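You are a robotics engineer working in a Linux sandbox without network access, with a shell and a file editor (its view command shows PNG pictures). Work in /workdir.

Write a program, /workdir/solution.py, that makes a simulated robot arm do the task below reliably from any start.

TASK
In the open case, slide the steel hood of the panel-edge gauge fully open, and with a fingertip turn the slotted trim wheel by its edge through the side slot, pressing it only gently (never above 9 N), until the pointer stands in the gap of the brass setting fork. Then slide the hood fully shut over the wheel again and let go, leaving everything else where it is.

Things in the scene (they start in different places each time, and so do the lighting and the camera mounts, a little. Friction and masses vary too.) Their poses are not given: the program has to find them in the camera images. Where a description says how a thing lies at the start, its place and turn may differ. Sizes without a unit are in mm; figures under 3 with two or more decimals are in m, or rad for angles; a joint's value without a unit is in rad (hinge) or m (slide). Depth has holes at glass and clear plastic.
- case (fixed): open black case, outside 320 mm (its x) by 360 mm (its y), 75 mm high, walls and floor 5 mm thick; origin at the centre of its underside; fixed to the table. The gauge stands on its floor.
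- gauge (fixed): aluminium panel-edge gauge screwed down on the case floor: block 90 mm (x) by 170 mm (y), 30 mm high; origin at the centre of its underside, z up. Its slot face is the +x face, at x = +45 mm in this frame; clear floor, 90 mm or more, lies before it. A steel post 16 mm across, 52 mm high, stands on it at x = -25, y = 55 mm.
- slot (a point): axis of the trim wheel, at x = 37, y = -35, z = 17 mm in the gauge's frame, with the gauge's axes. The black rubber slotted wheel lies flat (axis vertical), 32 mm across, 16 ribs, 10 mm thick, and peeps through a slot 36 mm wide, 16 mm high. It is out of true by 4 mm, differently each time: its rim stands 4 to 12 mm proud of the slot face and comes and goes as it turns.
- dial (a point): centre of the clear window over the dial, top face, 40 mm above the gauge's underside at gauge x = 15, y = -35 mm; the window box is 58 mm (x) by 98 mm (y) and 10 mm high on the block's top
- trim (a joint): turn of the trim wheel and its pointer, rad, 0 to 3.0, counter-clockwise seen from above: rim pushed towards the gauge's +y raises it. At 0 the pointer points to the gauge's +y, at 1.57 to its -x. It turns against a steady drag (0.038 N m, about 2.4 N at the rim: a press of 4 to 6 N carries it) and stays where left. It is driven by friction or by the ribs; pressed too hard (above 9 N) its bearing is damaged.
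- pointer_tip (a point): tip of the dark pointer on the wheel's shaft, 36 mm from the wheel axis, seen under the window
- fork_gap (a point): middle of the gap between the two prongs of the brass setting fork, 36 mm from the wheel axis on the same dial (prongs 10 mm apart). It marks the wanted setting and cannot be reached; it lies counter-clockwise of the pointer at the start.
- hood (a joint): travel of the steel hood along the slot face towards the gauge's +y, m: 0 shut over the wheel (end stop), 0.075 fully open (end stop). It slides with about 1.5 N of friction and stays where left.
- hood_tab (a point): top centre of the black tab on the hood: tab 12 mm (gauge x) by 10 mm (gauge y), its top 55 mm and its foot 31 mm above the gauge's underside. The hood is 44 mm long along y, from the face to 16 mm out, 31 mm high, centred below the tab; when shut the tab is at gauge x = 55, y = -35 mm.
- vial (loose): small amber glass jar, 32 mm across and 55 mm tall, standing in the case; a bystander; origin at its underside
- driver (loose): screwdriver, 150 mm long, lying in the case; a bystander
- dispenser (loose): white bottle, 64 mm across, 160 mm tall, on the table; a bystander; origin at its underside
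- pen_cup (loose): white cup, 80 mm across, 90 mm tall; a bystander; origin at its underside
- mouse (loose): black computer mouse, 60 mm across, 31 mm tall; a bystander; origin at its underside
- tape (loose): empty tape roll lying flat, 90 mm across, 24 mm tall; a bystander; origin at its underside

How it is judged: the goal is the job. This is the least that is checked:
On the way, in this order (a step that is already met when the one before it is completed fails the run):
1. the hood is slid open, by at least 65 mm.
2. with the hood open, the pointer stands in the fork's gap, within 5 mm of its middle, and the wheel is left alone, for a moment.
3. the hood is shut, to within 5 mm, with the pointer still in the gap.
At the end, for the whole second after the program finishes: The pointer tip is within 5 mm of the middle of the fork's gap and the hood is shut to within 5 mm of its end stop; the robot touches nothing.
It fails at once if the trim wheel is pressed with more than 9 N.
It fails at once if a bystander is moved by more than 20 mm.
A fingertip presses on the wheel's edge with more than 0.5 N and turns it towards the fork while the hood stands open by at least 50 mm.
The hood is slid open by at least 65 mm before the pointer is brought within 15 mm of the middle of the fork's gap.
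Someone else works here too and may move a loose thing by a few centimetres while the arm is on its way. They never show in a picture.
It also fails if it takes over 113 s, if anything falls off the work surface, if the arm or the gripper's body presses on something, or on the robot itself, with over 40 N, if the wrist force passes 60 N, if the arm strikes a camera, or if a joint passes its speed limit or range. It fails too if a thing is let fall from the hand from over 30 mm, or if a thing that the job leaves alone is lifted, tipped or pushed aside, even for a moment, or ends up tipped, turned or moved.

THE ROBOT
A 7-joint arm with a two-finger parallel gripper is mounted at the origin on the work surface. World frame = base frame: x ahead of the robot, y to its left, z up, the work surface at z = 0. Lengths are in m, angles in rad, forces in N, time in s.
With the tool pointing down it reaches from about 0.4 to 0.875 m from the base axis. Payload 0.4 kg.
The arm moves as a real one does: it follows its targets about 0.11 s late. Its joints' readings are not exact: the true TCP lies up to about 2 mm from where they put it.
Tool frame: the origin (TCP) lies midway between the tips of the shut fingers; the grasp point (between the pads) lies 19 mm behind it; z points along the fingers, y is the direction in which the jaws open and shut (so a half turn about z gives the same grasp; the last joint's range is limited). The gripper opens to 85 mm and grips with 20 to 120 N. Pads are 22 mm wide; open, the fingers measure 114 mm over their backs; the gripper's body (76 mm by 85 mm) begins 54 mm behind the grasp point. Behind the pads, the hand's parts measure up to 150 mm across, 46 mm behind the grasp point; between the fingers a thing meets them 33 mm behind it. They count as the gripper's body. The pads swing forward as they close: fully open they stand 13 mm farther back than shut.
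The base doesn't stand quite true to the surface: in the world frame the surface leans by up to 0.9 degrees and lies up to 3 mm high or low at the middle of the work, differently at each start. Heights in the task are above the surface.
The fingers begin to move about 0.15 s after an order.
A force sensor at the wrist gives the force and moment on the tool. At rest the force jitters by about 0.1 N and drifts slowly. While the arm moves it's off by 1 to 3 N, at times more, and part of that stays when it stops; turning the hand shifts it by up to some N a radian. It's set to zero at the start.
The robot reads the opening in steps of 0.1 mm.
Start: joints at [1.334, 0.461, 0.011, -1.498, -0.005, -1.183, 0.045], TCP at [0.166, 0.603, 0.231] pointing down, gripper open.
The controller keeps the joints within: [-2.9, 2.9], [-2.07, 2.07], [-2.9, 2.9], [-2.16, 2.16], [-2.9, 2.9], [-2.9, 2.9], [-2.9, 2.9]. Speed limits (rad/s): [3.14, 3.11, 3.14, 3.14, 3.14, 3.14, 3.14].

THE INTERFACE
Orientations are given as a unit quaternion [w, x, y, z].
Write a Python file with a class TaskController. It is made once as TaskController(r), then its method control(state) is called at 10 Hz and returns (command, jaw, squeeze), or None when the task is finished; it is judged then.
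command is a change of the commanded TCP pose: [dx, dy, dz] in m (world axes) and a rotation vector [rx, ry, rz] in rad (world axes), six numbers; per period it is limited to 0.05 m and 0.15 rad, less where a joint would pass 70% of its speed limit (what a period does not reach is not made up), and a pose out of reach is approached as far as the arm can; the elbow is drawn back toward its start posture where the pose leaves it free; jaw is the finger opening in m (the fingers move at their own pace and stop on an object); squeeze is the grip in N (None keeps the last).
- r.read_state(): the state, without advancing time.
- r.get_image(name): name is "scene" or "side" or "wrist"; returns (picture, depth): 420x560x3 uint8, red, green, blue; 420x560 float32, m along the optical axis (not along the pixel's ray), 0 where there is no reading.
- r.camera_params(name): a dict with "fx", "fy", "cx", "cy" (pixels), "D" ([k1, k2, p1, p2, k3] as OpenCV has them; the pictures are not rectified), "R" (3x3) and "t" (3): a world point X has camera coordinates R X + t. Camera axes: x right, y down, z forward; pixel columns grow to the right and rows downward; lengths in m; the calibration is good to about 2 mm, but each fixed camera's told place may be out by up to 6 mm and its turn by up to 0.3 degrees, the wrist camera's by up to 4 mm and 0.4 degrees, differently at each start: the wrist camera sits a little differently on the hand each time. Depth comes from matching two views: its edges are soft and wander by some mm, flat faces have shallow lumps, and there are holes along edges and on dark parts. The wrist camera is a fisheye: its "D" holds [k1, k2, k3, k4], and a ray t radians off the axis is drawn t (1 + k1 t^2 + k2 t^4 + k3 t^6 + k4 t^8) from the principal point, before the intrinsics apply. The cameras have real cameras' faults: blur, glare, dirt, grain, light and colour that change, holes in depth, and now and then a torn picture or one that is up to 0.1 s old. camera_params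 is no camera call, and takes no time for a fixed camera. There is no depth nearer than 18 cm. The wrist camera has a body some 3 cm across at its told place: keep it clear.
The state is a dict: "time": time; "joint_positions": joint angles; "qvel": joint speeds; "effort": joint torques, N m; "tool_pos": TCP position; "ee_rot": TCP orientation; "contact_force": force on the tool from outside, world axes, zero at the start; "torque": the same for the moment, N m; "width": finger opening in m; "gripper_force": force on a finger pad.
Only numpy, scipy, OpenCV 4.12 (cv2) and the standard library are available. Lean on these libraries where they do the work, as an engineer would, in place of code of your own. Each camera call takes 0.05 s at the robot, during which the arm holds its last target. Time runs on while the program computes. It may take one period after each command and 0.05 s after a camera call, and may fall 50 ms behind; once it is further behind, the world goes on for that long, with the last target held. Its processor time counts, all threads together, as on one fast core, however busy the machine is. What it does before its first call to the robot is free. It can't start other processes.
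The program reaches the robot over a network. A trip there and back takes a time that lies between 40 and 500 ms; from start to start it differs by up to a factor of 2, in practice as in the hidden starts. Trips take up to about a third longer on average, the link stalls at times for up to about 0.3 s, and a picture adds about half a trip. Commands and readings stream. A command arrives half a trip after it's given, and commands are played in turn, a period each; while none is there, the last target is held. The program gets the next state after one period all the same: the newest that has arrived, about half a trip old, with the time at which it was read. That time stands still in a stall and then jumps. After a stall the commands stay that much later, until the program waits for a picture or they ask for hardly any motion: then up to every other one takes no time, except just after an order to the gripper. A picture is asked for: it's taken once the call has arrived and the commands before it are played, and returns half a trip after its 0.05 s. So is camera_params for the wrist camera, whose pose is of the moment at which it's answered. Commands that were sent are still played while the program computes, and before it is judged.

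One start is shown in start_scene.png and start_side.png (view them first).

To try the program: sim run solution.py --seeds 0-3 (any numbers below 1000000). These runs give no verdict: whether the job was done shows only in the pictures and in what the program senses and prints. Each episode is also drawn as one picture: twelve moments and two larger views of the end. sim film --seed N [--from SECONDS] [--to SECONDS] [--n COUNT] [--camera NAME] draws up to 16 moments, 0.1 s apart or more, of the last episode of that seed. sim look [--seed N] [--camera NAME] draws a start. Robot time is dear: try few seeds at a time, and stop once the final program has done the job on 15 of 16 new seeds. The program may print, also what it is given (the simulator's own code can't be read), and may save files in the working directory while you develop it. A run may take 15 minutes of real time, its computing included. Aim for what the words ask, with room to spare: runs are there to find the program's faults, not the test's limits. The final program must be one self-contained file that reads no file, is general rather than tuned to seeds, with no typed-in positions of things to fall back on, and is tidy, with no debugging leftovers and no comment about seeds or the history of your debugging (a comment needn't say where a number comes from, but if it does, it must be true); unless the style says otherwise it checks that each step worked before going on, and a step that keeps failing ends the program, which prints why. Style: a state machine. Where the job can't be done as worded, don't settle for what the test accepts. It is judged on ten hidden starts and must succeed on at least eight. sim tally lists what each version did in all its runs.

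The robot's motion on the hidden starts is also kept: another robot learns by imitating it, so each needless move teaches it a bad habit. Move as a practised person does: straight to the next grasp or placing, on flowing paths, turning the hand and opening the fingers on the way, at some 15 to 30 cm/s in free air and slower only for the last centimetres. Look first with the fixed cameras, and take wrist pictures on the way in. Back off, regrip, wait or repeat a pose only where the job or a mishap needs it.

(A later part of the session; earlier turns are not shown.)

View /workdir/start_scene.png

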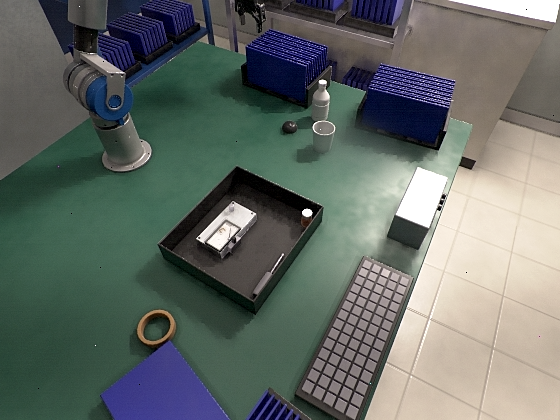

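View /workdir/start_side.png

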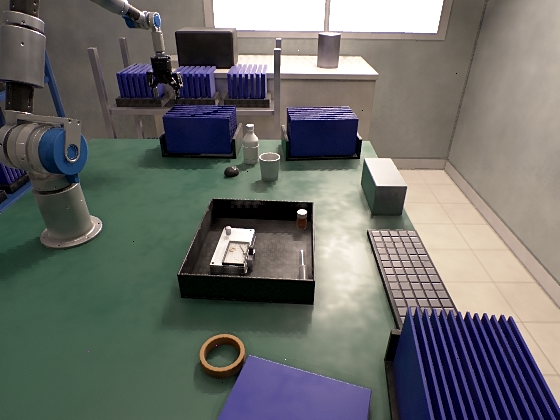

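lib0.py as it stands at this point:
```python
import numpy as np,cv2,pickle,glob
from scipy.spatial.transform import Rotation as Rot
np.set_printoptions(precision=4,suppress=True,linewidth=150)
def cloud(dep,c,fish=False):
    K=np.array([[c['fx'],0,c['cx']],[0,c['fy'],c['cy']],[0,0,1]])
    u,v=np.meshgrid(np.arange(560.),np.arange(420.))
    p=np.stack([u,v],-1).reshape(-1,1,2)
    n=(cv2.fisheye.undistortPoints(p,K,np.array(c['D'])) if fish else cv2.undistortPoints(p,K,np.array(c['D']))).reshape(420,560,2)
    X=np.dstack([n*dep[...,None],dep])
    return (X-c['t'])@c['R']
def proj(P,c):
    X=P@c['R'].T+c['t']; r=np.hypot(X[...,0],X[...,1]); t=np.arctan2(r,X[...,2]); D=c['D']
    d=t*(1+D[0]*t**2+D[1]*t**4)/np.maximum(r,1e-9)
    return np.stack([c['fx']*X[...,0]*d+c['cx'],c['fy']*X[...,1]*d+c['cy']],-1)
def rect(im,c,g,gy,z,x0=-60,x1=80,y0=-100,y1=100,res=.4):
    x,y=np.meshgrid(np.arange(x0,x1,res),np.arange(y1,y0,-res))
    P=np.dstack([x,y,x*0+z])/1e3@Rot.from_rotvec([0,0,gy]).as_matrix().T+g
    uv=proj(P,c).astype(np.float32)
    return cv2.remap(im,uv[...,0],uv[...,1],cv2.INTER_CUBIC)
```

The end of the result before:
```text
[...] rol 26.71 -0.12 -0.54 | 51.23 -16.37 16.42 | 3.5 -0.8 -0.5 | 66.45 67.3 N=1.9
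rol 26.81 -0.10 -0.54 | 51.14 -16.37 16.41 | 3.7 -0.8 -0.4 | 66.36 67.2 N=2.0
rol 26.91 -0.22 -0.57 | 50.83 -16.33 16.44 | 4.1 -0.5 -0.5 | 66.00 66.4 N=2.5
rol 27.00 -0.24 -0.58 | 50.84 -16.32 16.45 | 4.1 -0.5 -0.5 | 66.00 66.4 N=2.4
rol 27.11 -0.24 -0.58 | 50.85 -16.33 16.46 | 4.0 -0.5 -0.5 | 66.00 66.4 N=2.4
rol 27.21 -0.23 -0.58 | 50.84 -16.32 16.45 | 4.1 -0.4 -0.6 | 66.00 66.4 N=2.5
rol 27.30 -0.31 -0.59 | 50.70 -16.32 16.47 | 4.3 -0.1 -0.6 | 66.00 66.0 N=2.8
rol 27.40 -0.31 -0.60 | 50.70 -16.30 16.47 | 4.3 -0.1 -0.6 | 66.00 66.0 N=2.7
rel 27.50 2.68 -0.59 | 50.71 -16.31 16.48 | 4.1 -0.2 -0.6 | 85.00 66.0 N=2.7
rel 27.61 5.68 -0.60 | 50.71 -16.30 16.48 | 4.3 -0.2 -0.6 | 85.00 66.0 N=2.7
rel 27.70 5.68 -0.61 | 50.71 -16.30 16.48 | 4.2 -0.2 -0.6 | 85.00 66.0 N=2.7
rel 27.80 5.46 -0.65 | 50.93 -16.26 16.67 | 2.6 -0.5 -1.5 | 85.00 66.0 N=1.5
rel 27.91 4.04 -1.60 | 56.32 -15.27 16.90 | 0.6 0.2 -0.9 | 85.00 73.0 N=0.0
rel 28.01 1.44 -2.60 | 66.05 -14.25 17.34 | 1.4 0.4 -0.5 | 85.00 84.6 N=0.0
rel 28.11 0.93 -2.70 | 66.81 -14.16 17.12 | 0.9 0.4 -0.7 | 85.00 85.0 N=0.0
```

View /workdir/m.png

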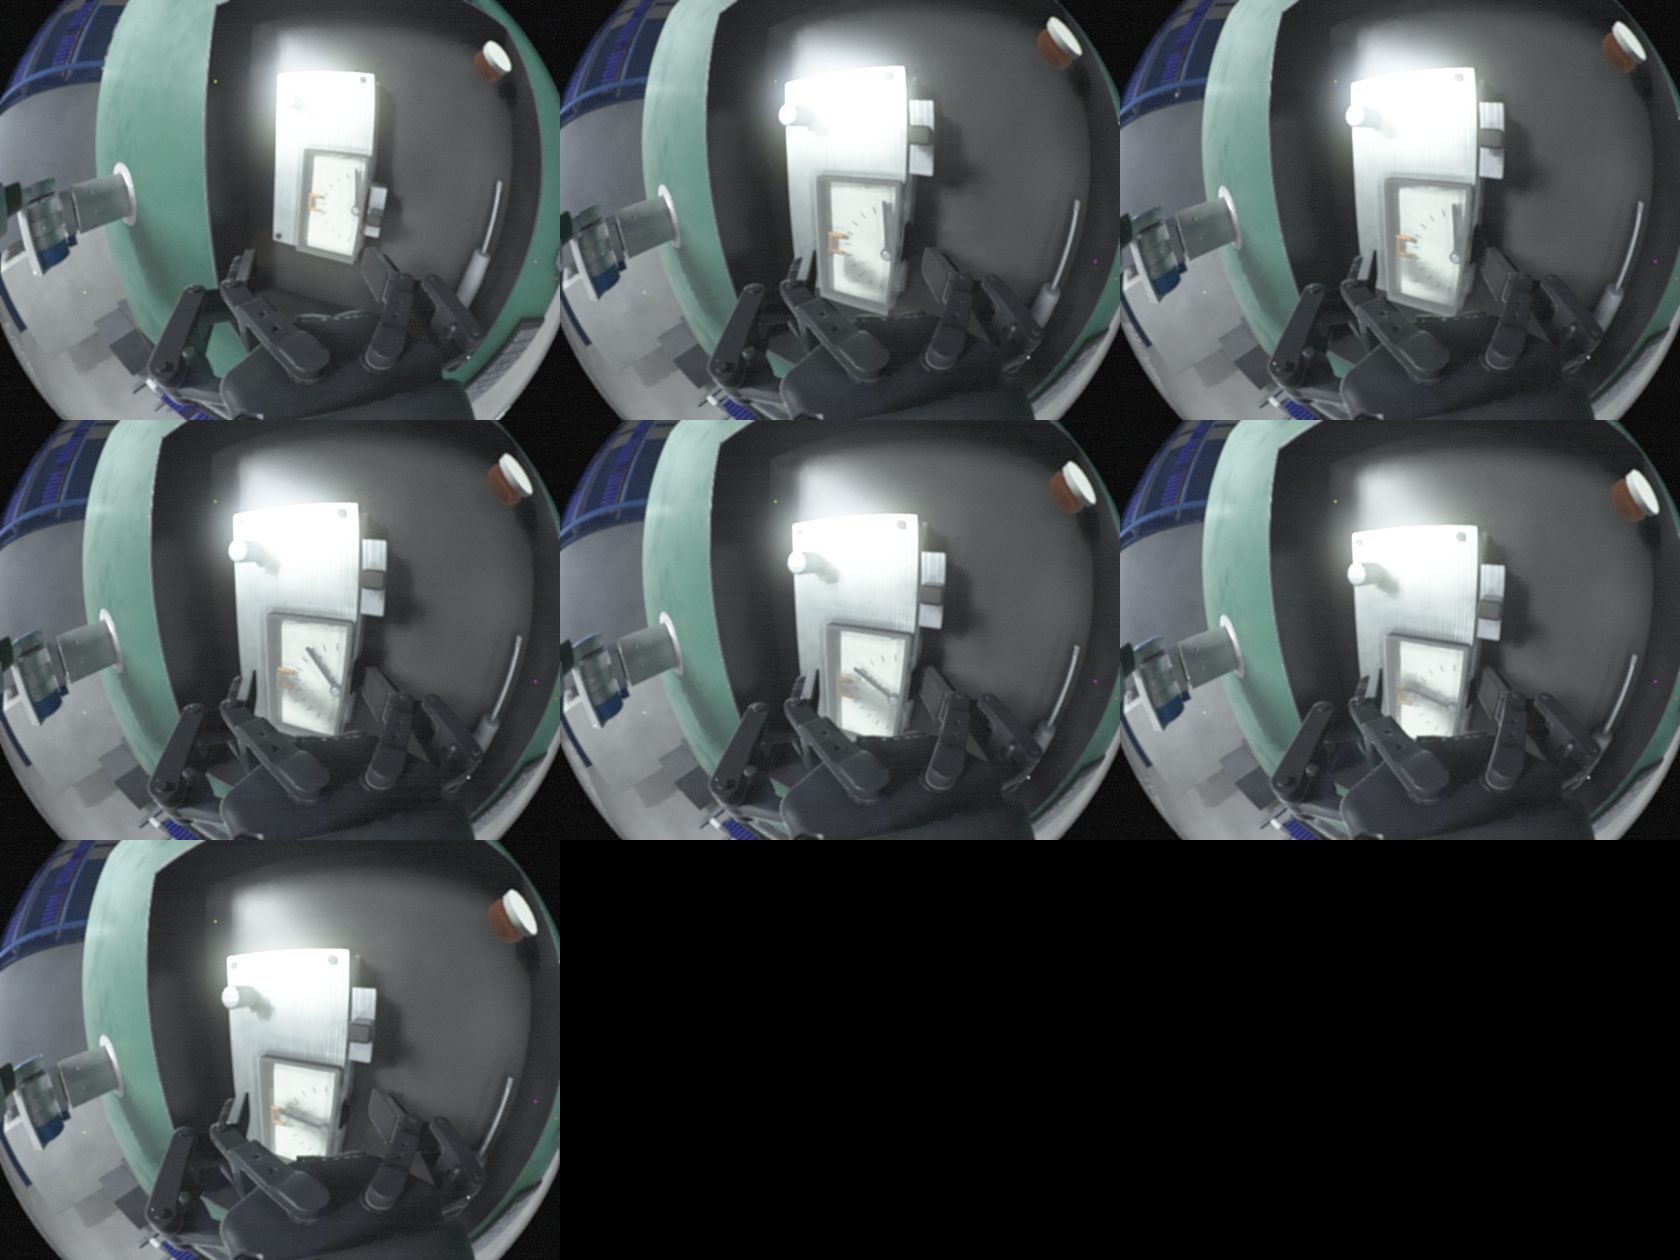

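```bash
cd /workdir; cat > v10.py <<'E'
from lib0 import *
exec(open('coarse.py').read()); exec(open('fine.py').read())
o=pickle.load(open(glob.glob('d/e3*')[0],'rb'))
out=[]
for (im,_),c,st,_ in o['pics']:
    p,q=fit_edges(im,c,np.r_[o['g'],o['gy']]); print((p-np.r_[o['g'],o['gy']])*1e3,q)
    r=rect(im,c,p[:3],p[3],34,-20,55,-90,20,.17)[...,::-1].copy()
    cv2.circle(r,(int(57/.17),int(55/.17)),3,(0,0,255),-1); cv2.circle(r,(int(57/.17),int(55/.17)),int(36/.17),(0,0,255),1)
    out.append(r)
out.append(out[0]*0)
cv2.imwrite('m.png',np.vstack([np.hstack(out[:4]),np.hstack(out[4:])]))
E
python3 v10.py
```

View /workdir/m.png

```text
[ 0.0522 -1.039   0.      0.1819] 0.7722772277227723
[-0.8468 -1.011   0.     -7.8963] 0.7821782178217822
[-0.6352 -0.8281  0.     -9.7514] 0.801980198019802
[-0.4132 -0.6164  0.     -8.8751] 0.7821782178217822
[-0.8566 -0.9506  0.     -7.4271] 0.8118811881188119
[-1.3068 -0.861   0.      4.5543] 0.7821782178217822
[-0.888  -2.7751  0.      0.3509] 0.7623762376237624
```

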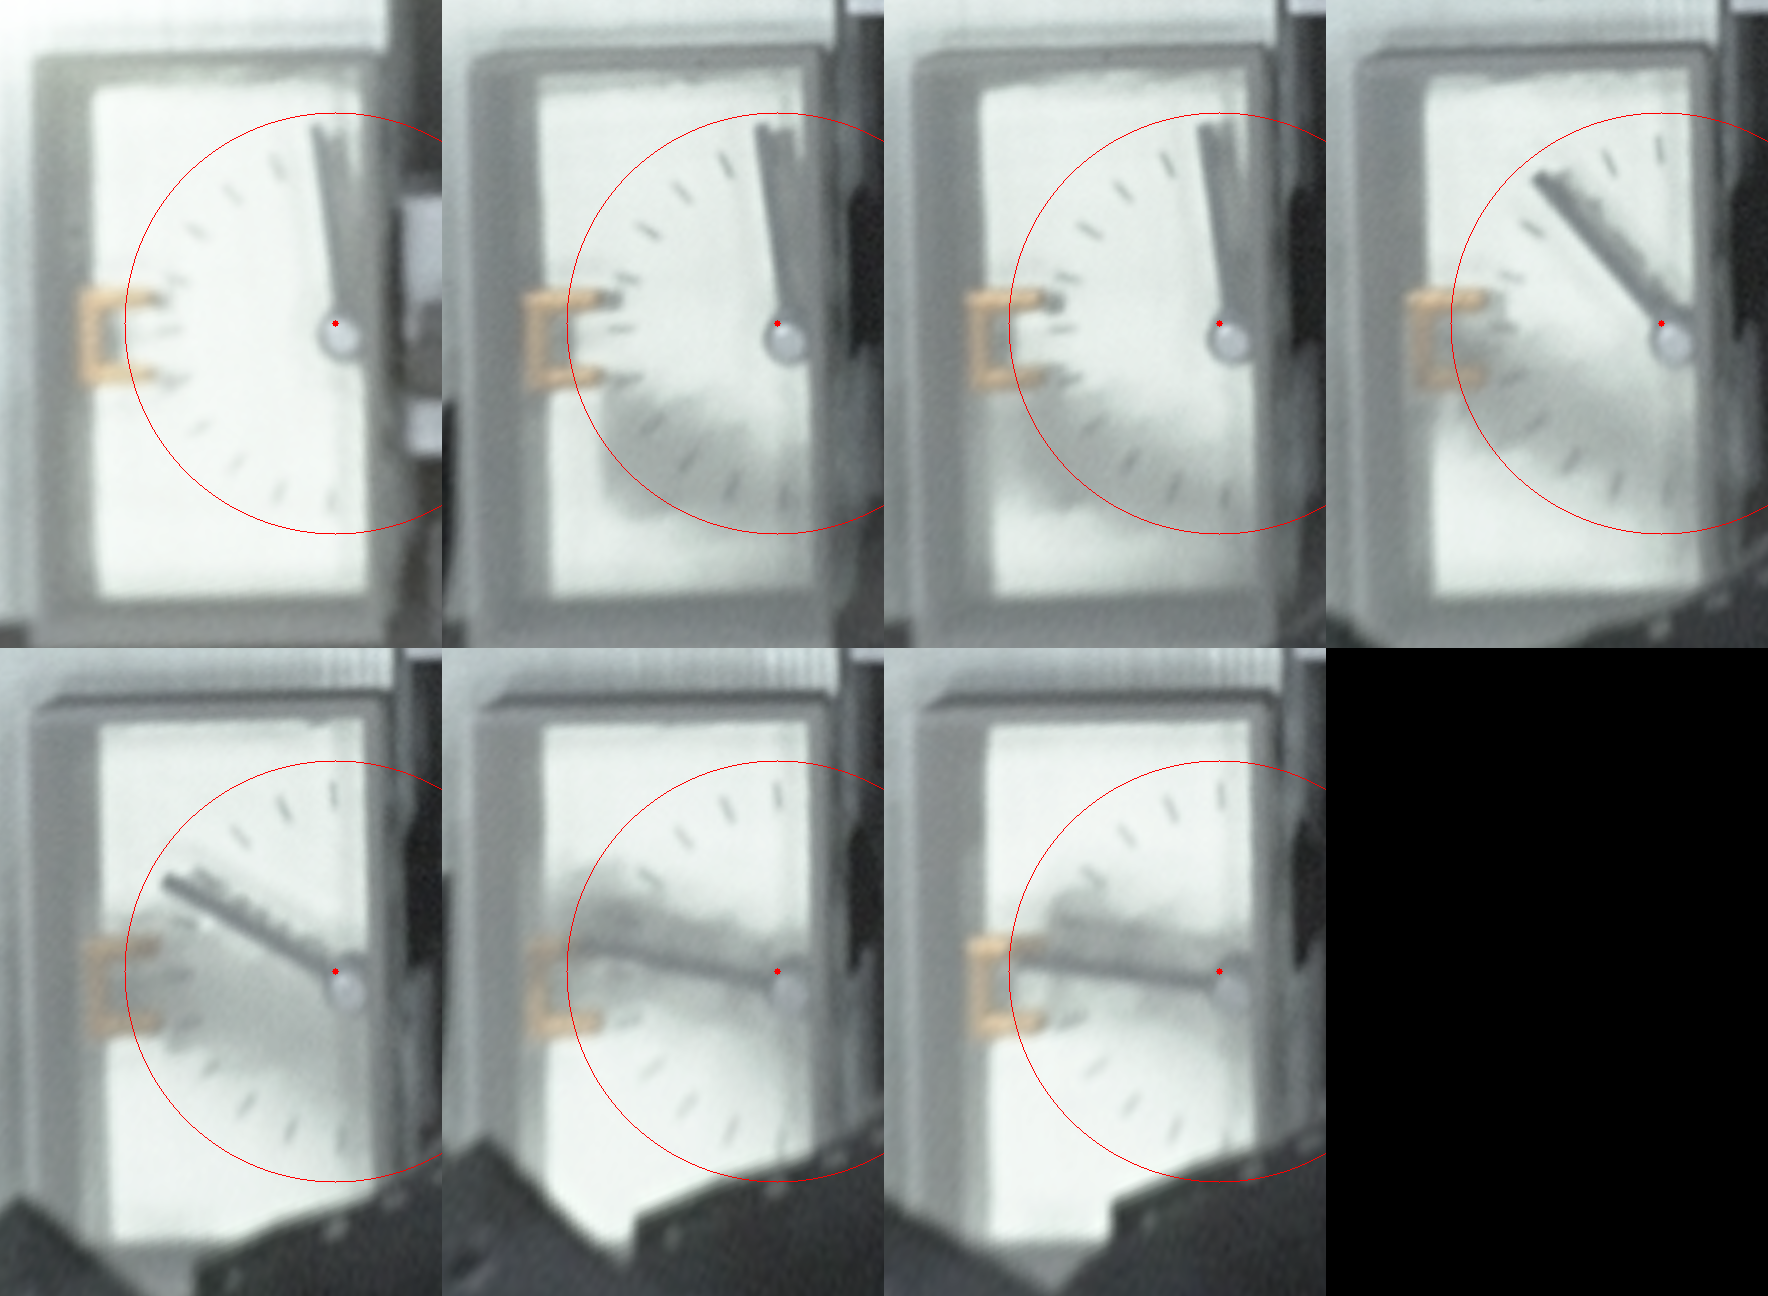

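```bash
cd /workdir; cat > solution.py <<'E'
"""Open the gauge's hood, turn its trim wheel until the pointer is in the fork, shut the hood.

The hand stays open and leans away from the gauge, so that only its outer finger reaches down in
front of the slot face and the wrist camera sees the dial between the fingers. That fingertip
pushes the hood by its tab and rolls the wheel. While it rolls, the arm makes the stroke and the
jaw, which does not stick as the arm's joints do, follows the rim and keeps the press gentle.

Lengths in the gauge's frame are in mm, lengths in the world frame in m.
"""
from dataclasses import dataclass, replace

import cv2
import numpy as np
from scipy.interpolate import BSpline
from scipy.ndimage import gaussian_filter1d
from scipy.optimize import least_squares
from scipy.spatial.transform import Rotation

PERIOD = 0.1
TIME_LIMIT = 108.0
MAX_TRIES = 3
MAX_STROKES = 5

# The gauge, in its own frame.
FLOOR_THICKNESS = 5.0
BLOCK_TOP = 30.0
BLOCK_EDGES = [((-45, -78), (-45, 78), (-1, 0)),     # from, to, outward normal
               ((-38, 85), (38, 85), (0, 1)),
               ((45, 22), (45, 78), (1, 0)),
               ((-40, -85), (-22, -85), (0, -1))]
SLOT_FACE_X = 45.0
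AXIS = np.array([37.0, -35.0])
RIM_RADIUS_MIN, RIM_RADIUS_MAX = 12.0, 20.0
POINTER_LENGTH = 36.0
POINTER_Z = 34.0
TAB_SHUT_Y, TAB_OPEN_Y = -35.0, 40.0

# The hand. "Tip" is the middle of the inner edge of the outer pad's end.
LEAN = np.radians(28)
JAW_REST, JAW_MIN, JAW_MAX = 0.076, 0.066, 0.085
SQUEEZE = 20.0
FINGER_LINK, FINGER_INSET = 0.0575, 0.0057
TIP_PER_JAW = 0.6                # travel of the tip towards the wheel per unit of jaw closing
TAB_GAP = 16.0                   # from the tip to the tab's middle when they touch
TAB_X, TAB_Z = 51.0, 43.0        # where the tip rides while it pushes the tab
STANDOFF_X, WHEEL_Z = 63.0, 16.0
STROKE_FROM_Y, STROKE_TO_Y = -47.0, -16.0

# Forces (N), speeds (mm/s) and angles (rad).
TOUCH_FORCE, END_STOP_FORCE, BUMP_FORCE = 0.3, 3.8, 15.0
PRESS, FIRM_PRESS = 4.0, 5.0
CONTACT_STIFFNESS = 5.0          # N/mm
FREE_SPEED, NEAR_SPEED, HOOD_SPEED, CREEP_SPEED, ROLL_SPEED = 300.0, 160.0, 90.0, 7.0, 3.5
ACCELERATION = 450.0
AIM_ANGLE, ACCEPT_ANGLE = 0.035, 0.07


class StepFailed(Exception):
    """A step did not work; `retry` is the state that tries it again, None if there is none."""

    def __init__(self, reason, retry=None):
        super().__init__(reason)
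        self.retry = retry


# ---------------------------------------------------------------- geometry

def rot2(angle):
    return np.array([[np.cos(angle), -np.sin(angle)], [np.sin(angle), np.cos(angle)]])


def box_distance(x, y, centre, half):
    """Negative inside the rectangle, positive outside."""
    return np.maximum(np.abs(x - centre[0]) - half[0], np.abs(y - centre[1]) - half[1])


@dataclass(frozen=True)
class Frame:
    """The gauge's pose in the world."""
    origin: np.ndarray
    yaw: float

    @property
    def axes(self):
        return Rotation.from_euler("z", self.yaw).as_matrix()

    def to_world(self, points):
        return self.origin + np.asarray(points) / 1000 @ self.axes.T

    def to_local(self, points):
        return (points - self.origin) @ self.axes * 1000

    def hand_rotation(self):
        """Jaws along the gauge's x, camera towards its +y, wrist leaning over the clear floor."""
        return Rotation.from_euler("ZYZX", [self.yaw, LEAN, np.pi / 2, np.pi])


def tip_in_tool(width):
    """The pads swing on a link, so the tip draws back as the jaw opens."""
    shut = np.sqrt(FINGER_LINK ** 2 - FINGER_INSET ** 2)
    return np.array([0, width / 2, np.sqrt(FINGER_LINK ** 2 - (width / 2 - FINGER_INSET) ** 2) - shut])


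def timed_path(corners, speed, end_speed=0.0):
    """One point per period on a smooth curve that rounds off the corners, and the share done.

    `speed` is a limit, or a function that gives the limits for an array of points.
    """
    degree = min(2, len(corners) - 1)
    knots = np.r_[[0] * degree, np.linspace(0, 1, len(corners) - degree + 1), [1] * degree]
    points = BSpline(knots, np.array(corners, float), degree)(np.linspace(0, 1, 400))
    chords = np.diff(points, axis=0)
    steps = np.maximum(np.linalg.norm(chords, axis=1), 1e-9)
    along = np.r_[0, np.cumsum(steps)]
    bend = np.linalg.norm(np.diff(chords / steps[:, None], axis=0), axis=1) / steps[1:]
    limit = np.r_[0, ACCELERATION / np.maximum(bend, 1e-9), end_speed ** 2]
    limit = np.minimum(limit, np.square(speed(points) if callable(speed) else speed))
    v = np.sqrt((limit + 2 * ACCELERATION * np.abs(along[:, None] - along)).min(axis=1))
    times = np.r_[0, np.cumsum(2 * steps / (v[1:] + v[:-1]))]
    ticks = np.linspace(0, times[-1], int(np.ceil(times[-1] / PERIOD)) + 1)[1:]
    path = np.column_stack([np.interp(ticks, times, column) for column in points.T])
    return zip(path, np.interp(ticks, times, along) / along[-1])


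# ---------------------------------------------------------------- cameras

def intrinsics(camera):
    return np.array([[camera["fx"], 0, camera["cx"]], [0, camera["fy"], camera["cy"]], [0, 0, 1.0]])


def point_cloud(depth, camera, undistort):
    rows, columns = np.nonzero(depth > 0)
    if len(rows) == 0:
        return np.zeros((0, 3))
    pixels = np.column_stack([columns, rows]).astype(np.float32)[:, None]
    rays = undistort(pixels, intrinsics(camera), np.asarray(camera["D"]))[:, 0]
    z = depth[rows, columns]
    return (np.column_stack([rays * z[:, None], z]) - camera["t"]) @ camera["R"]


def sample_wrist(image, camera, points):
    """The wrist picture's values at a two-dimensional array of world points."""
    seen = points @ camera["R"].T + camera["t"]
    rays = (seen[..., :2] / seen[..., 2:]).reshape(-1, 1, 2)
    pixels = cv2.fisheye.distortPoints(rays, intrinsics(camera), np.asarray(camera["D"]))
    pixels = pixels.reshape(*points.shape[:2], 2).astype(np.float32)
    return cv2.remap(image.astype(np.float32), pixels, None, cv2.INTER_LINEAR)


def heights_above_table(depth, camera):
    """A fixed camera's points with z counted from the table, and the table's plane."""
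    points = point_cloud(depth, camera, cv2.undistortPoints)
    points = points[(np.hypot(points[:, 0], points[:, 1]) < 1.05) & (points[:, 0] > 0.15)
                    & (np.abs(points[:, 2] - 0.04) < 0.09)]
    terms = np.column_stack([points[:, :2], np.ones(len(points))])
    plane = np.zeros(3)
    for band in (0.025, 0.012, 0.006, 0.004):
        near = np.nonzero(np.abs(points[:, 2] - terms @ plane) < band)[0][::5]
        plane = np.linalg.lstsq(terms[near], points[near, 2], rcond=None)[0]
    points[:, 2] -= terms @ plane
    return points, plane


def match_from_above(layers, centre, span, cell, reach, yaws):
    """Best (score in m^2, place, yaw) for layers of (xy points, weight function of local x, y)."""
    count = int(span / cell)
    corner = np.asarray(centre) - count * cell / 2
    bins = [corner[axis] + cell * np.arange(count + 1) for axis in (1, 0)]
    grids = [(np.histogram2d(xy[:, 1], xy[:, 0], bins)[0] > 0).astype(np.float32) for xy, _ in layers]
    ticks = cell * np.arange(-int(reach / cell), int(reach / cell) + 1)
    offsets = np.dstack(np.meshgrid(ticks, ticks))
    results = []
    for yaw in yaws:
        x, y = np.moveaxis(offsets @ rot2(yaw), -1, 0)
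        scores = sum(cv2.filter2D(grid, -1, weight(x, y).astype(np.float32), borderType=cv2.BORDER_CONSTANT)
                     for grid, (_, weight) in zip(grids, layers))
        _, score, _, cell_index = cv2.minMaxLoc(scores)
        results.append((score * cell ** 2, corner + (np.array(cell_index) + 0.5) * cell, yaw))
    return max(results, key=lambda result: result[0])


def find_gauge(views):
    """Rough pose from the fixed cameras' depth: first the case's rim, then the block within it."""
    clouds, planes = zip(*(heights_above_table(*view) for view in views))
    points = np.vstack(clouds)

    def rim_weight(x, y):
        distance = box_distance(x, y, (0, 0), (0.1575, 0.1775))
        return (np.abs(distance) < 0.008) - 0.2 * (distance < -0.02)

    def block(x, y):
        return 1.0 * (box_distance(x, y, (0, 0), (0.045, 0.085)) < 0)

    def window(x, y):       # clear plastic, so a hole in the depth
        return 1.0 * (box_distance(x, y, (0.015, -0.035), (0.026, 0.046)) < 0)

    rim = points[np.abs(points[:, 2] - 0.07) < 0.015, :2]
    score, case, case_yaw = match_from_above([(rim, rim_weight)], (0.6, 0), 1.2, 0.008, 0.25,
                                             np.radians(np.arange(-90, 90, 3)))
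    if score < 0.008:
        return None
    points = points[box_distance(*((points[:, :2] - case) @ rot2(case_yaw)).T, (0, 0), (0.14, 0.16)) < 0]
    layers = [(points[np.abs(points[:, 2] - 0.035) < 0.01, :2], lambda x, y: block(x, y) - 2 * window(x, y)),
              (points[points[:, 2] < 0.014, :2], lambda x, y: -block(x, y))]
    _, place, yaw = match_from_above(layers, case, 0.36, 0.006, 0.1, case_yaw + np.radians(np.arange(0, 360, 6)))
    score, place, yaw = match_from_above(layers, place, 0.24, 0.003, 0.1, yaw + np.radians(np.arange(-8, 9, 2)))
    if score < 0.002:
        return None
    table = np.mean(planes, axis=0) @ np.r_[place, 1]
    return Frame(np.r_[place, table + FLOOR_THICKNESS / 1000], yaw)


def refine_height(depth, camera, frame):
    """Correct the frame's height by the wrist depth of the block's top and the floor before it."""
    x, y, z = frame.to_local(point_cloud(depth, camera, cv2.fisheye.undistortPoints)).T
    errors = np.r_[z[box_distance(x, y, (10, 50), (22, 22)) < 0] - BLOCK_TOP,
                   z[box_distance(x, y, (88, 30), (14, 50)) < 0]]
    errors = errors[np.abs(errors) < 12]
    if len(errors) < 200:
        return frame
    return replace(frame, origin=frame.to_world([0, 0, np.median(errors)]))


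def refine_outline(image, camera, frame):
    """Fit the bright block's top edges in a wrist picture; None if they do not fit."""
    runs = [np.linspace(start, end, int(np.hypot(*np.subtract(end, start)) / 3)) for start, end, _ in BLOCK_EDGES]
    model = np.vstack(runs)
    normals = np.vstack([np.tile(edge[2], (len(run), 1)) for edge, run in zip(BLOCK_EDGES, runs)])
    gray = image.mean(axis=2)
    for reach in (16.0, 5.0, 3.0):
        offsets = np.linspace(-reach, reach, 65)
        probes = model[:, None] + offsets[:, None] * normals[:, None]
        profiles = sample_wrist(gray, camera, frame.to_world(np.insert(probes, 2, BLOCK_TOP, axis=2)))
        slopes = gaussian_filter1d(profiles, 0.7 / (offsets[1] - offsets[0]), axis=1, order=1)
        found = model + offsets[slopes.argmin(axis=1), None] * normals

        def misfit(p):      # shift x, shift y, turn, and how far glare has swollen the outline
            return np.r_[(((found - p[:2]) @ rot2(p[2]) - model) * normals).sum(axis=1) - p[3], 0.5 * p[3]]

        fit = least_squares(misfit, np.zeros(4), loss="cauchy", f_scale=reach / 6, x_scale=[1, 1, 0.01, 1])
        frame = Frame(frame.to_world([*fit.x[:2], 0]), frame.yaw + fit.x[2])
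    return frame if np.mean(np.abs(fit.fun) < 1.5) > 0.7 else None


def read_dial(image, camera, frame):
    """The turn (rad) that takes the pointer to the middle of the fork; None if either is unclear."""
    cell, half = 0.5, 52.0
    ticks = np.arange(-half, half + cell, cell)
    x, y = np.meshgrid(ticks, ticks)
    dial = sample_wrist(image, camera, frame.to_world(np.dstack([x + AXIS[0], y + AXIS[1], 0 * x + POINTER_Z])))

    def lines(picture, angles, radii, sideways):
        """Samples on rays from the axis that are shifted sideways, indexed [angle, ...]."""
        sin, cos = np.sin(angles)[:, None], np.cos(angles)[:, None]
        radii, sideways = np.broadcast_arrays(radii, sideways)
        points = np.dstack([-sin * radii.ravel() - cos * sideways.ravel(), cos * radii.ravel() - sin * sideways.ravel()])
        values = cv2.remap(picture, ((points + half) / cell).astype(np.float32), None, cv2.INTER_LINEAR)
        return values.reshape(len(angles), *radii.shape)

    angles = np.arange(-0.1, 3.2, 0.008)

    # The fork: two yellow prongs with no yellow between or beside them.
    yellow = cv2.GaussianBlur(dial[..., 0] - dial[..., 2], (0, 0), 1.0)
    across = lines(yellow, angles, np.arange(32.0, 39.0), np.array([[-11.5], [-6.5], [0], [6.5], [11.5]])).mean(axis=2)
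    prongs = np.maximum(across[:, [1, 3]] - (across[:, [0, 4]] + across[:, [2]]) / 2, 0)
    fork_scores = np.sqrt(prongs.prod(axis=1))
    fork = angles[fork_scores.argmax()]

    # The pointer: the darkest narrow line from about the axis. Its shadow is paler and runs beside it.
    red = cv2.GaussianBlur(dial[..., 0], (0, 0), 0.8)
    dark = cv2.morphologyEx(red, cv2.MORPH_BLACKHAT, cv2.getStructuringElement(cv2.MORPH_ELLIPSE, (25, 25)))
    shifts = np.arange(-2.5, 2.6, 0.5)
    rays = np.sort(lines(dark, angles, np.arange(8.0, 33.0), shifts[:, None]), axis=2)
    pointer_scores = rays[..., :20].mean(axis=2) * (1 - 0.015 * shifts ** 2)
    pointer_scores[angles > fork + 0.7] = 0
    angle, shift = np.unravel_index(pointer_scores.argmax(), pointer_scores.shape)
    pointer = angles[angle] + shifts[shift] / POINTER_LENGTH

    if fork_scores.max() < 3 or pointer_scores.max() < 3:
        return None
    return fork - pointer


# ---------------------------------------------------------------- the state machine

class TaskController:
    """Each state is a generator: it yields once per period and returns the next state."""

    def __init__(self, robot):
        self.robot = robot
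        self.state = robot.read_state()
        self.rotation = Rotation.from_quat(self.state["ee_rot"], scalar_first=True)
        self.tip = self.state["tool_pos"] + self.rotation.apply(tip_in_tool(JAW_REST))
        self.jaw = JAW_MAX
        self.seen = None            # the gauge's frame as the wrist camera sees it
        self.frame = None           # the gauge's frame as the arm moves in it
        self.turn_left = None
        self.press = PRESS
        self.force_zero = np.zeros(3)
        self.strokes = 0
        self.machine = self.run()

    def control(self, state):
        self.state = state
        position, rotation = self.tcp(), self.rotation
        if state["time"] > TIME_LIMIT:
            print("Stopped: out of time.")
            return None
        try:
            next(self.machine)
        except StopIteration:
            return None
        command = np.r_[self.tcp() - position, (self.rotation * rotation.inv()).as_rotvec()]
        return command, self.jaw, SQUEEZE

    def run(self):
        current, failures = self.locate, {}
        while current is not None:
            try:
                current = yield from current()
            except StepFailed as failure:
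                name = current.__name__
                failures[name] = failures.get(name, 0) + 1
                if failure.retry is None or failures[name] >= MAX_TRIES:
                    print(f"Stopped in {name}: {failure}.")
                    yield from self.withdraw()
                    return
                print(f"Trying again after {name}: {failure}.")
                current = failure.retry

    # ------------------------------------------------------------ states

    def locate(self):
        views = [(self.robot.get_image(name)[1], self.robot.camera_params(name)) for name in ("scene", "side")]
        self.frame = find_gauge(views)
        if self.frame is None:
            raise StepFailed("the fixed cameras do not show the gauge", self.locate)
        yield
        return self.fly_in

    def fly_in(self):
        """Keep the start's height as far as the case, then sink to where the camera sees the gauge."""
        self.jaw = JAW_REST
        start, view = self.target(), np.array([30.0, -66.0, 90.0])
        above = np.r_[view[:2] + 0.08 * (start[:2] - view[:2]), start[2]]
        yield from self.move([(start + above) / 2, above, view], FREE_SPEED)
        return self.survey

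    def survey(self):
        yield from self.wait(2)
        image, depth, camera = self.wrist_picture()
        seen = refine_outline(image, camera, refine_height(depth, camera, self.frame))
        if seen is None:
            raise StepFailed("the gauge's outline is not clear in the wrist picture", self.survey)
        self.seen = seen
        self.frame = replace(seen, origin=np.r_[seen.origin[:2], (seen.origin[2] + self.frame.origin[2]) / 2])
        return self.open_hood

    def open_hood(self):
        behind = TAB_SHUT_Y - TAB_GAP - 12
        stop = TAB_OPEN_Y - TAB_GAP
        error = yield from self.push_tab([(TAB_X, behind, 65), (TAB_X, behind, TAB_Z)], behind, stop, 6.0)
        if error is None:
            raise StepFailed("the hood did not reach its open stop", self.return_to_view)
        self.frame = replace(self.frame, origin=self.frame.to_world([0, error, 0]))
        return self.reach_wheel

    def return_to_view(self):
        x, y, _ = self.target()
        yield from self.move([(x, y - 6, 90), (30, -66, 90)], NEAR_SPEED)
        return self.survey

    def reach_wheel(self):
        yield from self.move([(TAB_X, 5, TAB_Z), (STANDOFF_X + 3, -25, 38), (STANDOFF_X + 2, STROKE_FROM_Y, 25),
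                              (STANDOFF_X, STROKE_FROM_Y, WHEEL_Z)], NEAR_SPEED)
        return self.check_dial

    def check_dial(self):
        """With the finger off the wheel, decide between a stroke and shutting the hood."""
        yield from self.wait(2)
        yield from self.look_at_dial()
        if abs(self.turn_left) < ACCEPT_ANGLE:
            return self.shut_hood
        self.strokes += 1
        if self.strokes > MAX_STROKES:
            raise StepFailed(f"the pointer is still {self.turn_left:.2f} rad from the fork")
        return self.touch_wheel

    def touch_wheel(self):
        self.jaw = JAW_REST
        if self.strokes > 1:
            x, y, _ = self.target()
            start = np.clip(AXIS[1] - 4 * np.sign(self.turn_left) - 9 * self.turn_left, STROKE_FROM_Y, STROKE_TO_Y)
            yield from self.move([(x + 2, (y + start) / 2, WHEEL_Z), (x, start, WHEEL_Z)], HOOD_SPEED)
            yield from self.wait(3)
        self.force_zero = self.wrist_force()
        deadline = self.state["time"] + 12
        while self.wheel_force() < TOUCH_FORCE:
            if self.actual()[0] < SLOT_FACE_X - 2 or self.state["time"] > deadline:
                raise StepFailed("the fingertip did not find the wheel")
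            self.creep(0, -5.0, lead=2.0)
            yield
        for _ in range(8):
            self.keep_press()
            yield
        return self.roll_wheel

    def roll_wheel(self):
        """Roll in legs that stop short of the fork, reading the dial after each."""
        travel_per_rad = RIM_RADIUS_MIN
        while abs(self.turn_left) > AIM_ANGLE:
            start, before = self.actual()[1], self.turn_left
            goal = np.clip(start + travel_per_rad * before, STROKE_FROM_Y - 3, STROKE_TO_Y)
            in_range = yield from self.roll_to(goal)
            yield from self.look_at_dial()
            rolled, turned = self.actual()[1] - start, before - self.turn_left
            if abs(rolled) > 4:
                if turned / rolled < 0.6 / RIM_RADIUS_MAX:
                    self.press = FIRM_PRESS
                else:
                    travel_per_rad = np.clip(0.8 * rolled / turned, RIM_RADIUS_MIN, 0.8 * RIM_RADIUS_MAX)
            room = STROKE_TO_Y - self.actual()[1] if self.turn_left > 0 else self.actual()[1] - STROKE_FROM_Y
            if not in_range or room < 1:
                break
        return self.release_wheel

    def release_wheel(self):
        x, y, z = self.target()
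        clear = self.actual()[0] - (JAW_REST - self.state["width"]) * 1000 * TIP_PER_JAW + 6
        self.jaw = max(JAW_REST, min(self.jaw + 0.004, JAW_MAX))
        yield from self.move([(max(clear, x + 2), y, z)], HOOD_SPEED)
        return self.check_dial

    def shut_hood(self):
        self.jaw = JAW_REST
        x, y, _ = self.target()
        beyond = TAB_OPEN_Y + TAB_GAP + 10
        over_tab = [(x + 3, y, 45), (TAB_X + 3, 10, 72), (TAB_X, beyond, 72), (TAB_X, beyond, TAB_Z)]
        error = yield from self.push_tab(over_tab, beyond, TAB_SHUT_Y + TAB_GAP, 3.0)
        if error is None:
            raise StepFailed("the hood did not reach its shut stop", self.leave_tab)
        return self.let_go

    def leave_tab(self):
        yield from self.withdraw()
        return self.shut_hood

    def let_go(self):
        yield from self.withdraw()
        yield from self.wait(3)
        if self.pad_force() > TOUCH_FORCE:
            raise StepFailed("the finger still touches something", self.let_go)
        print(f"Done: hood shut, pointer {abs(self.turn_left) * POINTER_LENGTH:.1f} mm from the fork's middle.")
        return None

    # ------------------------------------------------------------ motions

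    def wait(self, periods):
        for _ in range(periods):
            yield

    def move(self, corners, speed, end_speed=0.0, guarded=True):
        """Take the tip along a smooth path while the hand turns to its working attitude."""
        rotation = self.rotation
        turn = (self.frame.hand_rotation() * rotation.inv()).as_rotvec()
        force = self.wrist_force()
        for point, share in timed_path([self.target(), *corners], speed, end_speed):
            if guarded and np.linalg.norm(self.wrist_force() - force) > BUMP_FORCE:
                raise StepFailed("the hand bumped into something")
            self.tip = self.frame.to_world(point)
            self.rotation = Rotation.from_rotvec(share * turn) * rotation
            yield

    def creep(self, axis, speed, lead):
        """Step along a gauge axis, but never more than `lead` ahead of where the tip is known to be.

        The limit bounds the force that a late reading can let build up.
        """
        point = self.target()
        ahead = np.sign(speed) * (point[axis] - self.actual()[axis])
        point[axis] += np.sign(speed) * np.clip(lead - ahead, 0, abs(speed) * PERIOD)
        self.tip = self.frame.to_world(point)

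    def push_tab(self, way_in, start, stop, slack):
        """Push the hood from y = start to its end stop.

        Returns by how much the stop lay beyond y = stop, or None if it was not met within `slack`.
        """
        direction = np.sign(stop - start)

        def speed(points):
            pushing = np.abs(points[:, 2] - TAB_Z) < 1
            return np.where(pushing, HOOD_SPEED, NEAR_SPEED)

        push = [(TAB_X, start + 12 * direction, TAB_Z), (TAB_X, stop - slack * direction, TAB_Z)]
        yield from self.move(way_in + push, speed, CREEP_SPEED)
        deadline = self.state["time"] + 6
        while self.state["time"] < deadline:
            error = self.actual()[1] - stop
            if self.pad_force() > END_STOP_FORCE and abs(error) < slack:
                return error
            if error * direction > slack:
                break
            self.creep(1, CREEP_SPEED * direction, lead=5.0)
            yield
        return None

    def keep_press(self):
        """Set the jaw from the width and the force of one reading, which makes delay harmless."""
        retreat = (self.wheel_force() - self.press) / CONTACT_STIFFNESS / 1000
        self.jaw = float(np.clip(self.state["width"] + retreat / TIP_PER_JAW, JAW_MIN, JAW_MAX))

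    def roll_to(self, goal):
        """Roll the wheel until the tip is at y = goal; False if the finger cannot follow that far."""
        direction = np.sign(goal - self.actual()[1])
        deadline = self.state["time"] + 8 + abs(goal - self.actual()[1])
        while (left := direction * (goal - self.actual()[1])) > 0.5:
            self.keep_press()
            force = self.wheel_force()
            out_of_reach = self.jaw <= JAW_MIN and force < self.press / 2
            if out_of_reach or self.jaw >= JAW_MAX or self.state["time"] > deadline:
                return False
            pace = np.interp(force - self.press, [-2.8, -1.3, 0.7, 1.7], [0, 1, 1, 0])
            self.creep(1, direction * pace * min(ROLL_SPEED, 0.8 + left), lead=min(3.5, left + 1.5))
            yield
        for _ in range(2):
            self.keep_press()
            yield
        return True

    def withdraw(self):
        """Come off whatever the finger touches and rise clear of the gauge."""
        if self.seen is None:
            return
        x, y, z = self.target()
        self.jaw = max(self.jaw, JAW_REST)
        away = (x + 12, y, z) if z < BLOCK_TOP else (x, y - 14 * np.sign(y - self.actual()[1]), z + 3)
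        yield from self.move([away, (away[0], away[1], max(z, 85))], NEAR_SPEED, guarded=False)

    # ------------------------------------------------------------ senses

    def tcp(self):
        return self.tip - self.rotation.apply(tip_in_tool(JAW_REST))

    def target(self):
        """Where the tip is commanded to be, in the gauge's frame, with the jaw at rest."""
        return self.frame.to_local(self.tip)

    def actual(self):
        """Where the joints put the tip, in the gauge's frame, with the jaw at rest."""
        rotation = Rotation.from_quat(self.state["ee_rot"], scalar_first=True)
        return self.frame.to_local(self.state["tool_pos"] + rotation.apply(tip_in_tool(JAW_REST)))

    def wrist_force(self):
        return self.state["contact_force"] @ self.frame.axes

    def pad_force(self):
        """The gripper reports the mean of its two pads, and only one touches."""
        return 2 * self.state["gripper_force"]

    def wheel_force(self):
        """The pad's force, backed by the wrist sensor less an allowance for its drift."""
        return max(self.pad_force(), (self.wrist_force() - self.force_zero)[0] - 1.5)

    def wrist_picture(self):
        image, depth = self.robot.get_image("wrist")
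        camera = self.robot.camera_params("wrist")
        self.state = self.robot.read_state()
        return image, depth, camera

    def look_at_dial(self):
        for _ in range(MAX_TRIES):
            image, _, camera = self.wrist_picture()
            self.turn_left = read_dial(image, camera, self.seen)
            if self.turn_left is not None:
                return
            yield
        raise StepFailed("the pointer or the fork cannot be seen")
E
cat > dbg.py <<'E'

import pickle
_TC=TaskController
class TaskController(_TC):
    def __init__(s,r):
        s.log=[];s.pics=[];super().__init__(r)
    def where(s):
        g=s.machine;n=[]
        while g is not None and g.gi_frame is not None: n.append(g.gi_code.co_name); g=g.gi_yieldfrom
        return n[1] if len(n)>1 else '-'
    def wrist_picture(s):
        o=super().wrist_picture(); s.pics.append(dict(im=o[0],dep=o[1],c=o[2],t=s.state['time'],frame=(s.frame.origin,s.frame.yaw),seen=s.seen and (s.seen.origin,s.seen.yaw))); return o
    def look_at_dial(s):
        yield from super().look_at_dial(); s.notes.append('%.1fs y=%.1f left=%.3f'%(s.state['time'],s.actual()[1],s.turn_left))
    notes=[]
    def control(s,st):
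        o=super().control(st)
        if s.frame is not None:
            s.log.append(dict(t=st['time'],tag=s.where(),cmd=s.target(),act=s.actual(),F=s.wrist_force(),F0=s.force_zero,N=s.pad_force(),w=s.state['width'],jaw=s.jaw,q=st['joint_positions']))
        if o is None:
            name='/workdir/d/r_%d_%d.pkl'%tuple(np.round(s.pics[0]['frame'][0][:2]*1000))
            pickle.dump(dict(log=s.log,pics=s.pics),open(name,'wb'))
            W=[l for l in s.log if l['tag'] in('touch_wheel','roll_wheel','release_wheel')]
            tags=[(l['tag'],l['t']) for a,l in zip([{'tag':0}]+s.log,s.log) if a['tag']!=l['tag']]
            print(name,'yaw %.0f'%((np.degrees(s.frame.yaw)+180)%360-180),'frame-seen',s.seen.to_local(s.frame.origin).round(1),'coarse-seen',s.seen.to_local(s.pics[0]['frame'][0]).round(1))
            print(' '.join('%s@%.1f'%t for t in tags)); print('; '.join(s.notes))
            if W: print('maxN %.1f max|F| %.1f jaw %.1f..%.1f'%(max(l['N'] for l in W),max(np.linalg.norm(l['F']-l['F0']) for l in W),1e3*min(l['w'] for l in W),1e3*max(l['w'] for l in W)),'stops',[(round(l['act'][1],1),round(l['N'],1)) for l in [max([l for l in s.log if l['tag']==t] or W,key=lambda l:l['N']) for t in('reach_wheel','let_go')]])
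        return o
E
cat > go.sh <<'E'
cd /workdir; cat solution.py dbg.py > dev.py; sim run dev.py --seeds $1 | sed 's/(forces smoothed.*limit)//; s/np.float64//g' | grep -v -e drawn -e printed:
E
cat > v11.py <<'E'
from lib0 import *
import solution as S
print(S.Frame(np.zeros(3),0.).hand_rotation().as_matrix())
for f in sorted(glob.glob('d/g*.pkl')):
    o=pickle.load(open(f,'rb')); print(S.find_gauge([(o[n][0][1],o[n][1]) for n in ['scene','side']]))
for f in sorted(glob.glob('d/e[123]*')):
    o=pickle.load(open(f,'rb')); (im,dep),c,_,_=o['pics'][0]
    fr=S.refine_outline(im,c,S.refine_height(dep,c,S.Frame(o['g'],o['gy']))); print(f,fr)
    print([None if (r:=S.read_dial(p[0][0],p[1],fr)) is None else round(float(r),3) for p in o['pics']])
E
python3 v11.py
```

```text
Traceback (most recent call last):
  File "/workdir/v11.py", line 3, in <module>
    print(S.Frame(np.zeros(3),0.).hand_rotation().as_matrix())
          ~~~~~~~~~~~~~~~~~~~~~~~~~~~~~~~~~~~~~^^
  File "/workdir/solution.py", line 95, in hand_rotation
    return Rotation.from_euler("ZYZX", [self.yaw, LEAN, np.pi / 2, np.pi])
           ~~~~~~~~~~~~~~~~~~~^^^^^^^^^^^^^^^^^^^^^^^^^^^^^^^^^^^^^^^^^^^^
  File "scipy/spatial/transform/_rotation.pyx", line 1413, in scipy.spatial.transform._rotation.Rotation.from_euler
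ValueError: Expected axis specification to be a non-empty string of upto 3 characters, got ZYZX
```

```bash
cd /workdir; python3 - <<'E'
s=open('solution.py').read()
s=s.replace('''Rotation.from_euler("ZYZX", [self.yaw, LEAN, np.pi / 2, np.pi])''','''Rotation.from_euler("ZYZ", [self.yaw, LEAN, np.pi / 2]) * Rotation.from_euler("x", np.pi)''')
open('solution.py','w').write(s)
E
python3 v11.py
```

```text
[[ 0.      0.8829 -0.4695]
 [ 1.     -0.      0.    ]
 [-0.     -0.4695 -0.8829]]
Frame(origin=array([ 0.5585, -0.1585, -0.0016]), yaw=np.float64(6.387905062299247))
Frame(origin=array([0.5135, 0.1435, 0.005 ]), yaw=np.float64(0.10471975511965978))
Frame(origin=array([0.6145, 0.0915, 0.0104]), yaw=np.float64(0.10471975511965978))
Frame(origin=array([0.4825, 0.0615, 0.0055]), yaw=np.float64(6.387905062299247))
Frame(origin=array([0.4855, 0.0995, 0.0129]), yaw=np.float64(6.475171524898962))
Frame(origin=array([0.4335, 0.0545, 0.0057]), yaw=np.float64(-0.418879020478639))
Frame(origin=array([0.6275, 0.0305, 0.01  ]), yaw=np.float64(-0.15707963267948966))
Frame(origin=array([0.6475, 0.0505, 0.0061]), yaw=np.float64(-0.12217304763960307))
d/e1_482_61.pkl Frame(origin=array([0.4837, 0.0531, 0.0037]), yaw=np.float64(0.08539110731362232))
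[1.234, 1.288, 1.294, 1.316, 1.741, 1.32, 1.272, 1.234]
d/e1_513_143.pkl Frame(origin=array([0.5119, 0.1392, 0.0059]), yaw=np.float64(0.06460934975761139))
[1.476, 1.492, 1.452, 1.492, 1.448, 1.546, 1.538, 1.432]
d/e1_614_91.pkl Frame(origin=array([0.6193, 0.0825, 0.0093]), yaw=np.float64(0.096339249755603))
[None, 0.976, None, 0.992, None, 0.952, 0.936, None]
d/e2_511_140.pkl Frame(origin=array([0.5113, 0.1394, 0.0049]), yaw=np.float64(0.07045145586163074))
[1.526, 1.592, 1.47, 1.514, 1.5, 1.629, 1.621]
d/e3_511_142.pkl Frame(origin=array([0.5116, 0.1399, 0.0059]), yaw=np.float64(0.07201263693958918))
[1.5, 1.478, 1.494, 0.904, 0.522, 0.202, 0.11]
```

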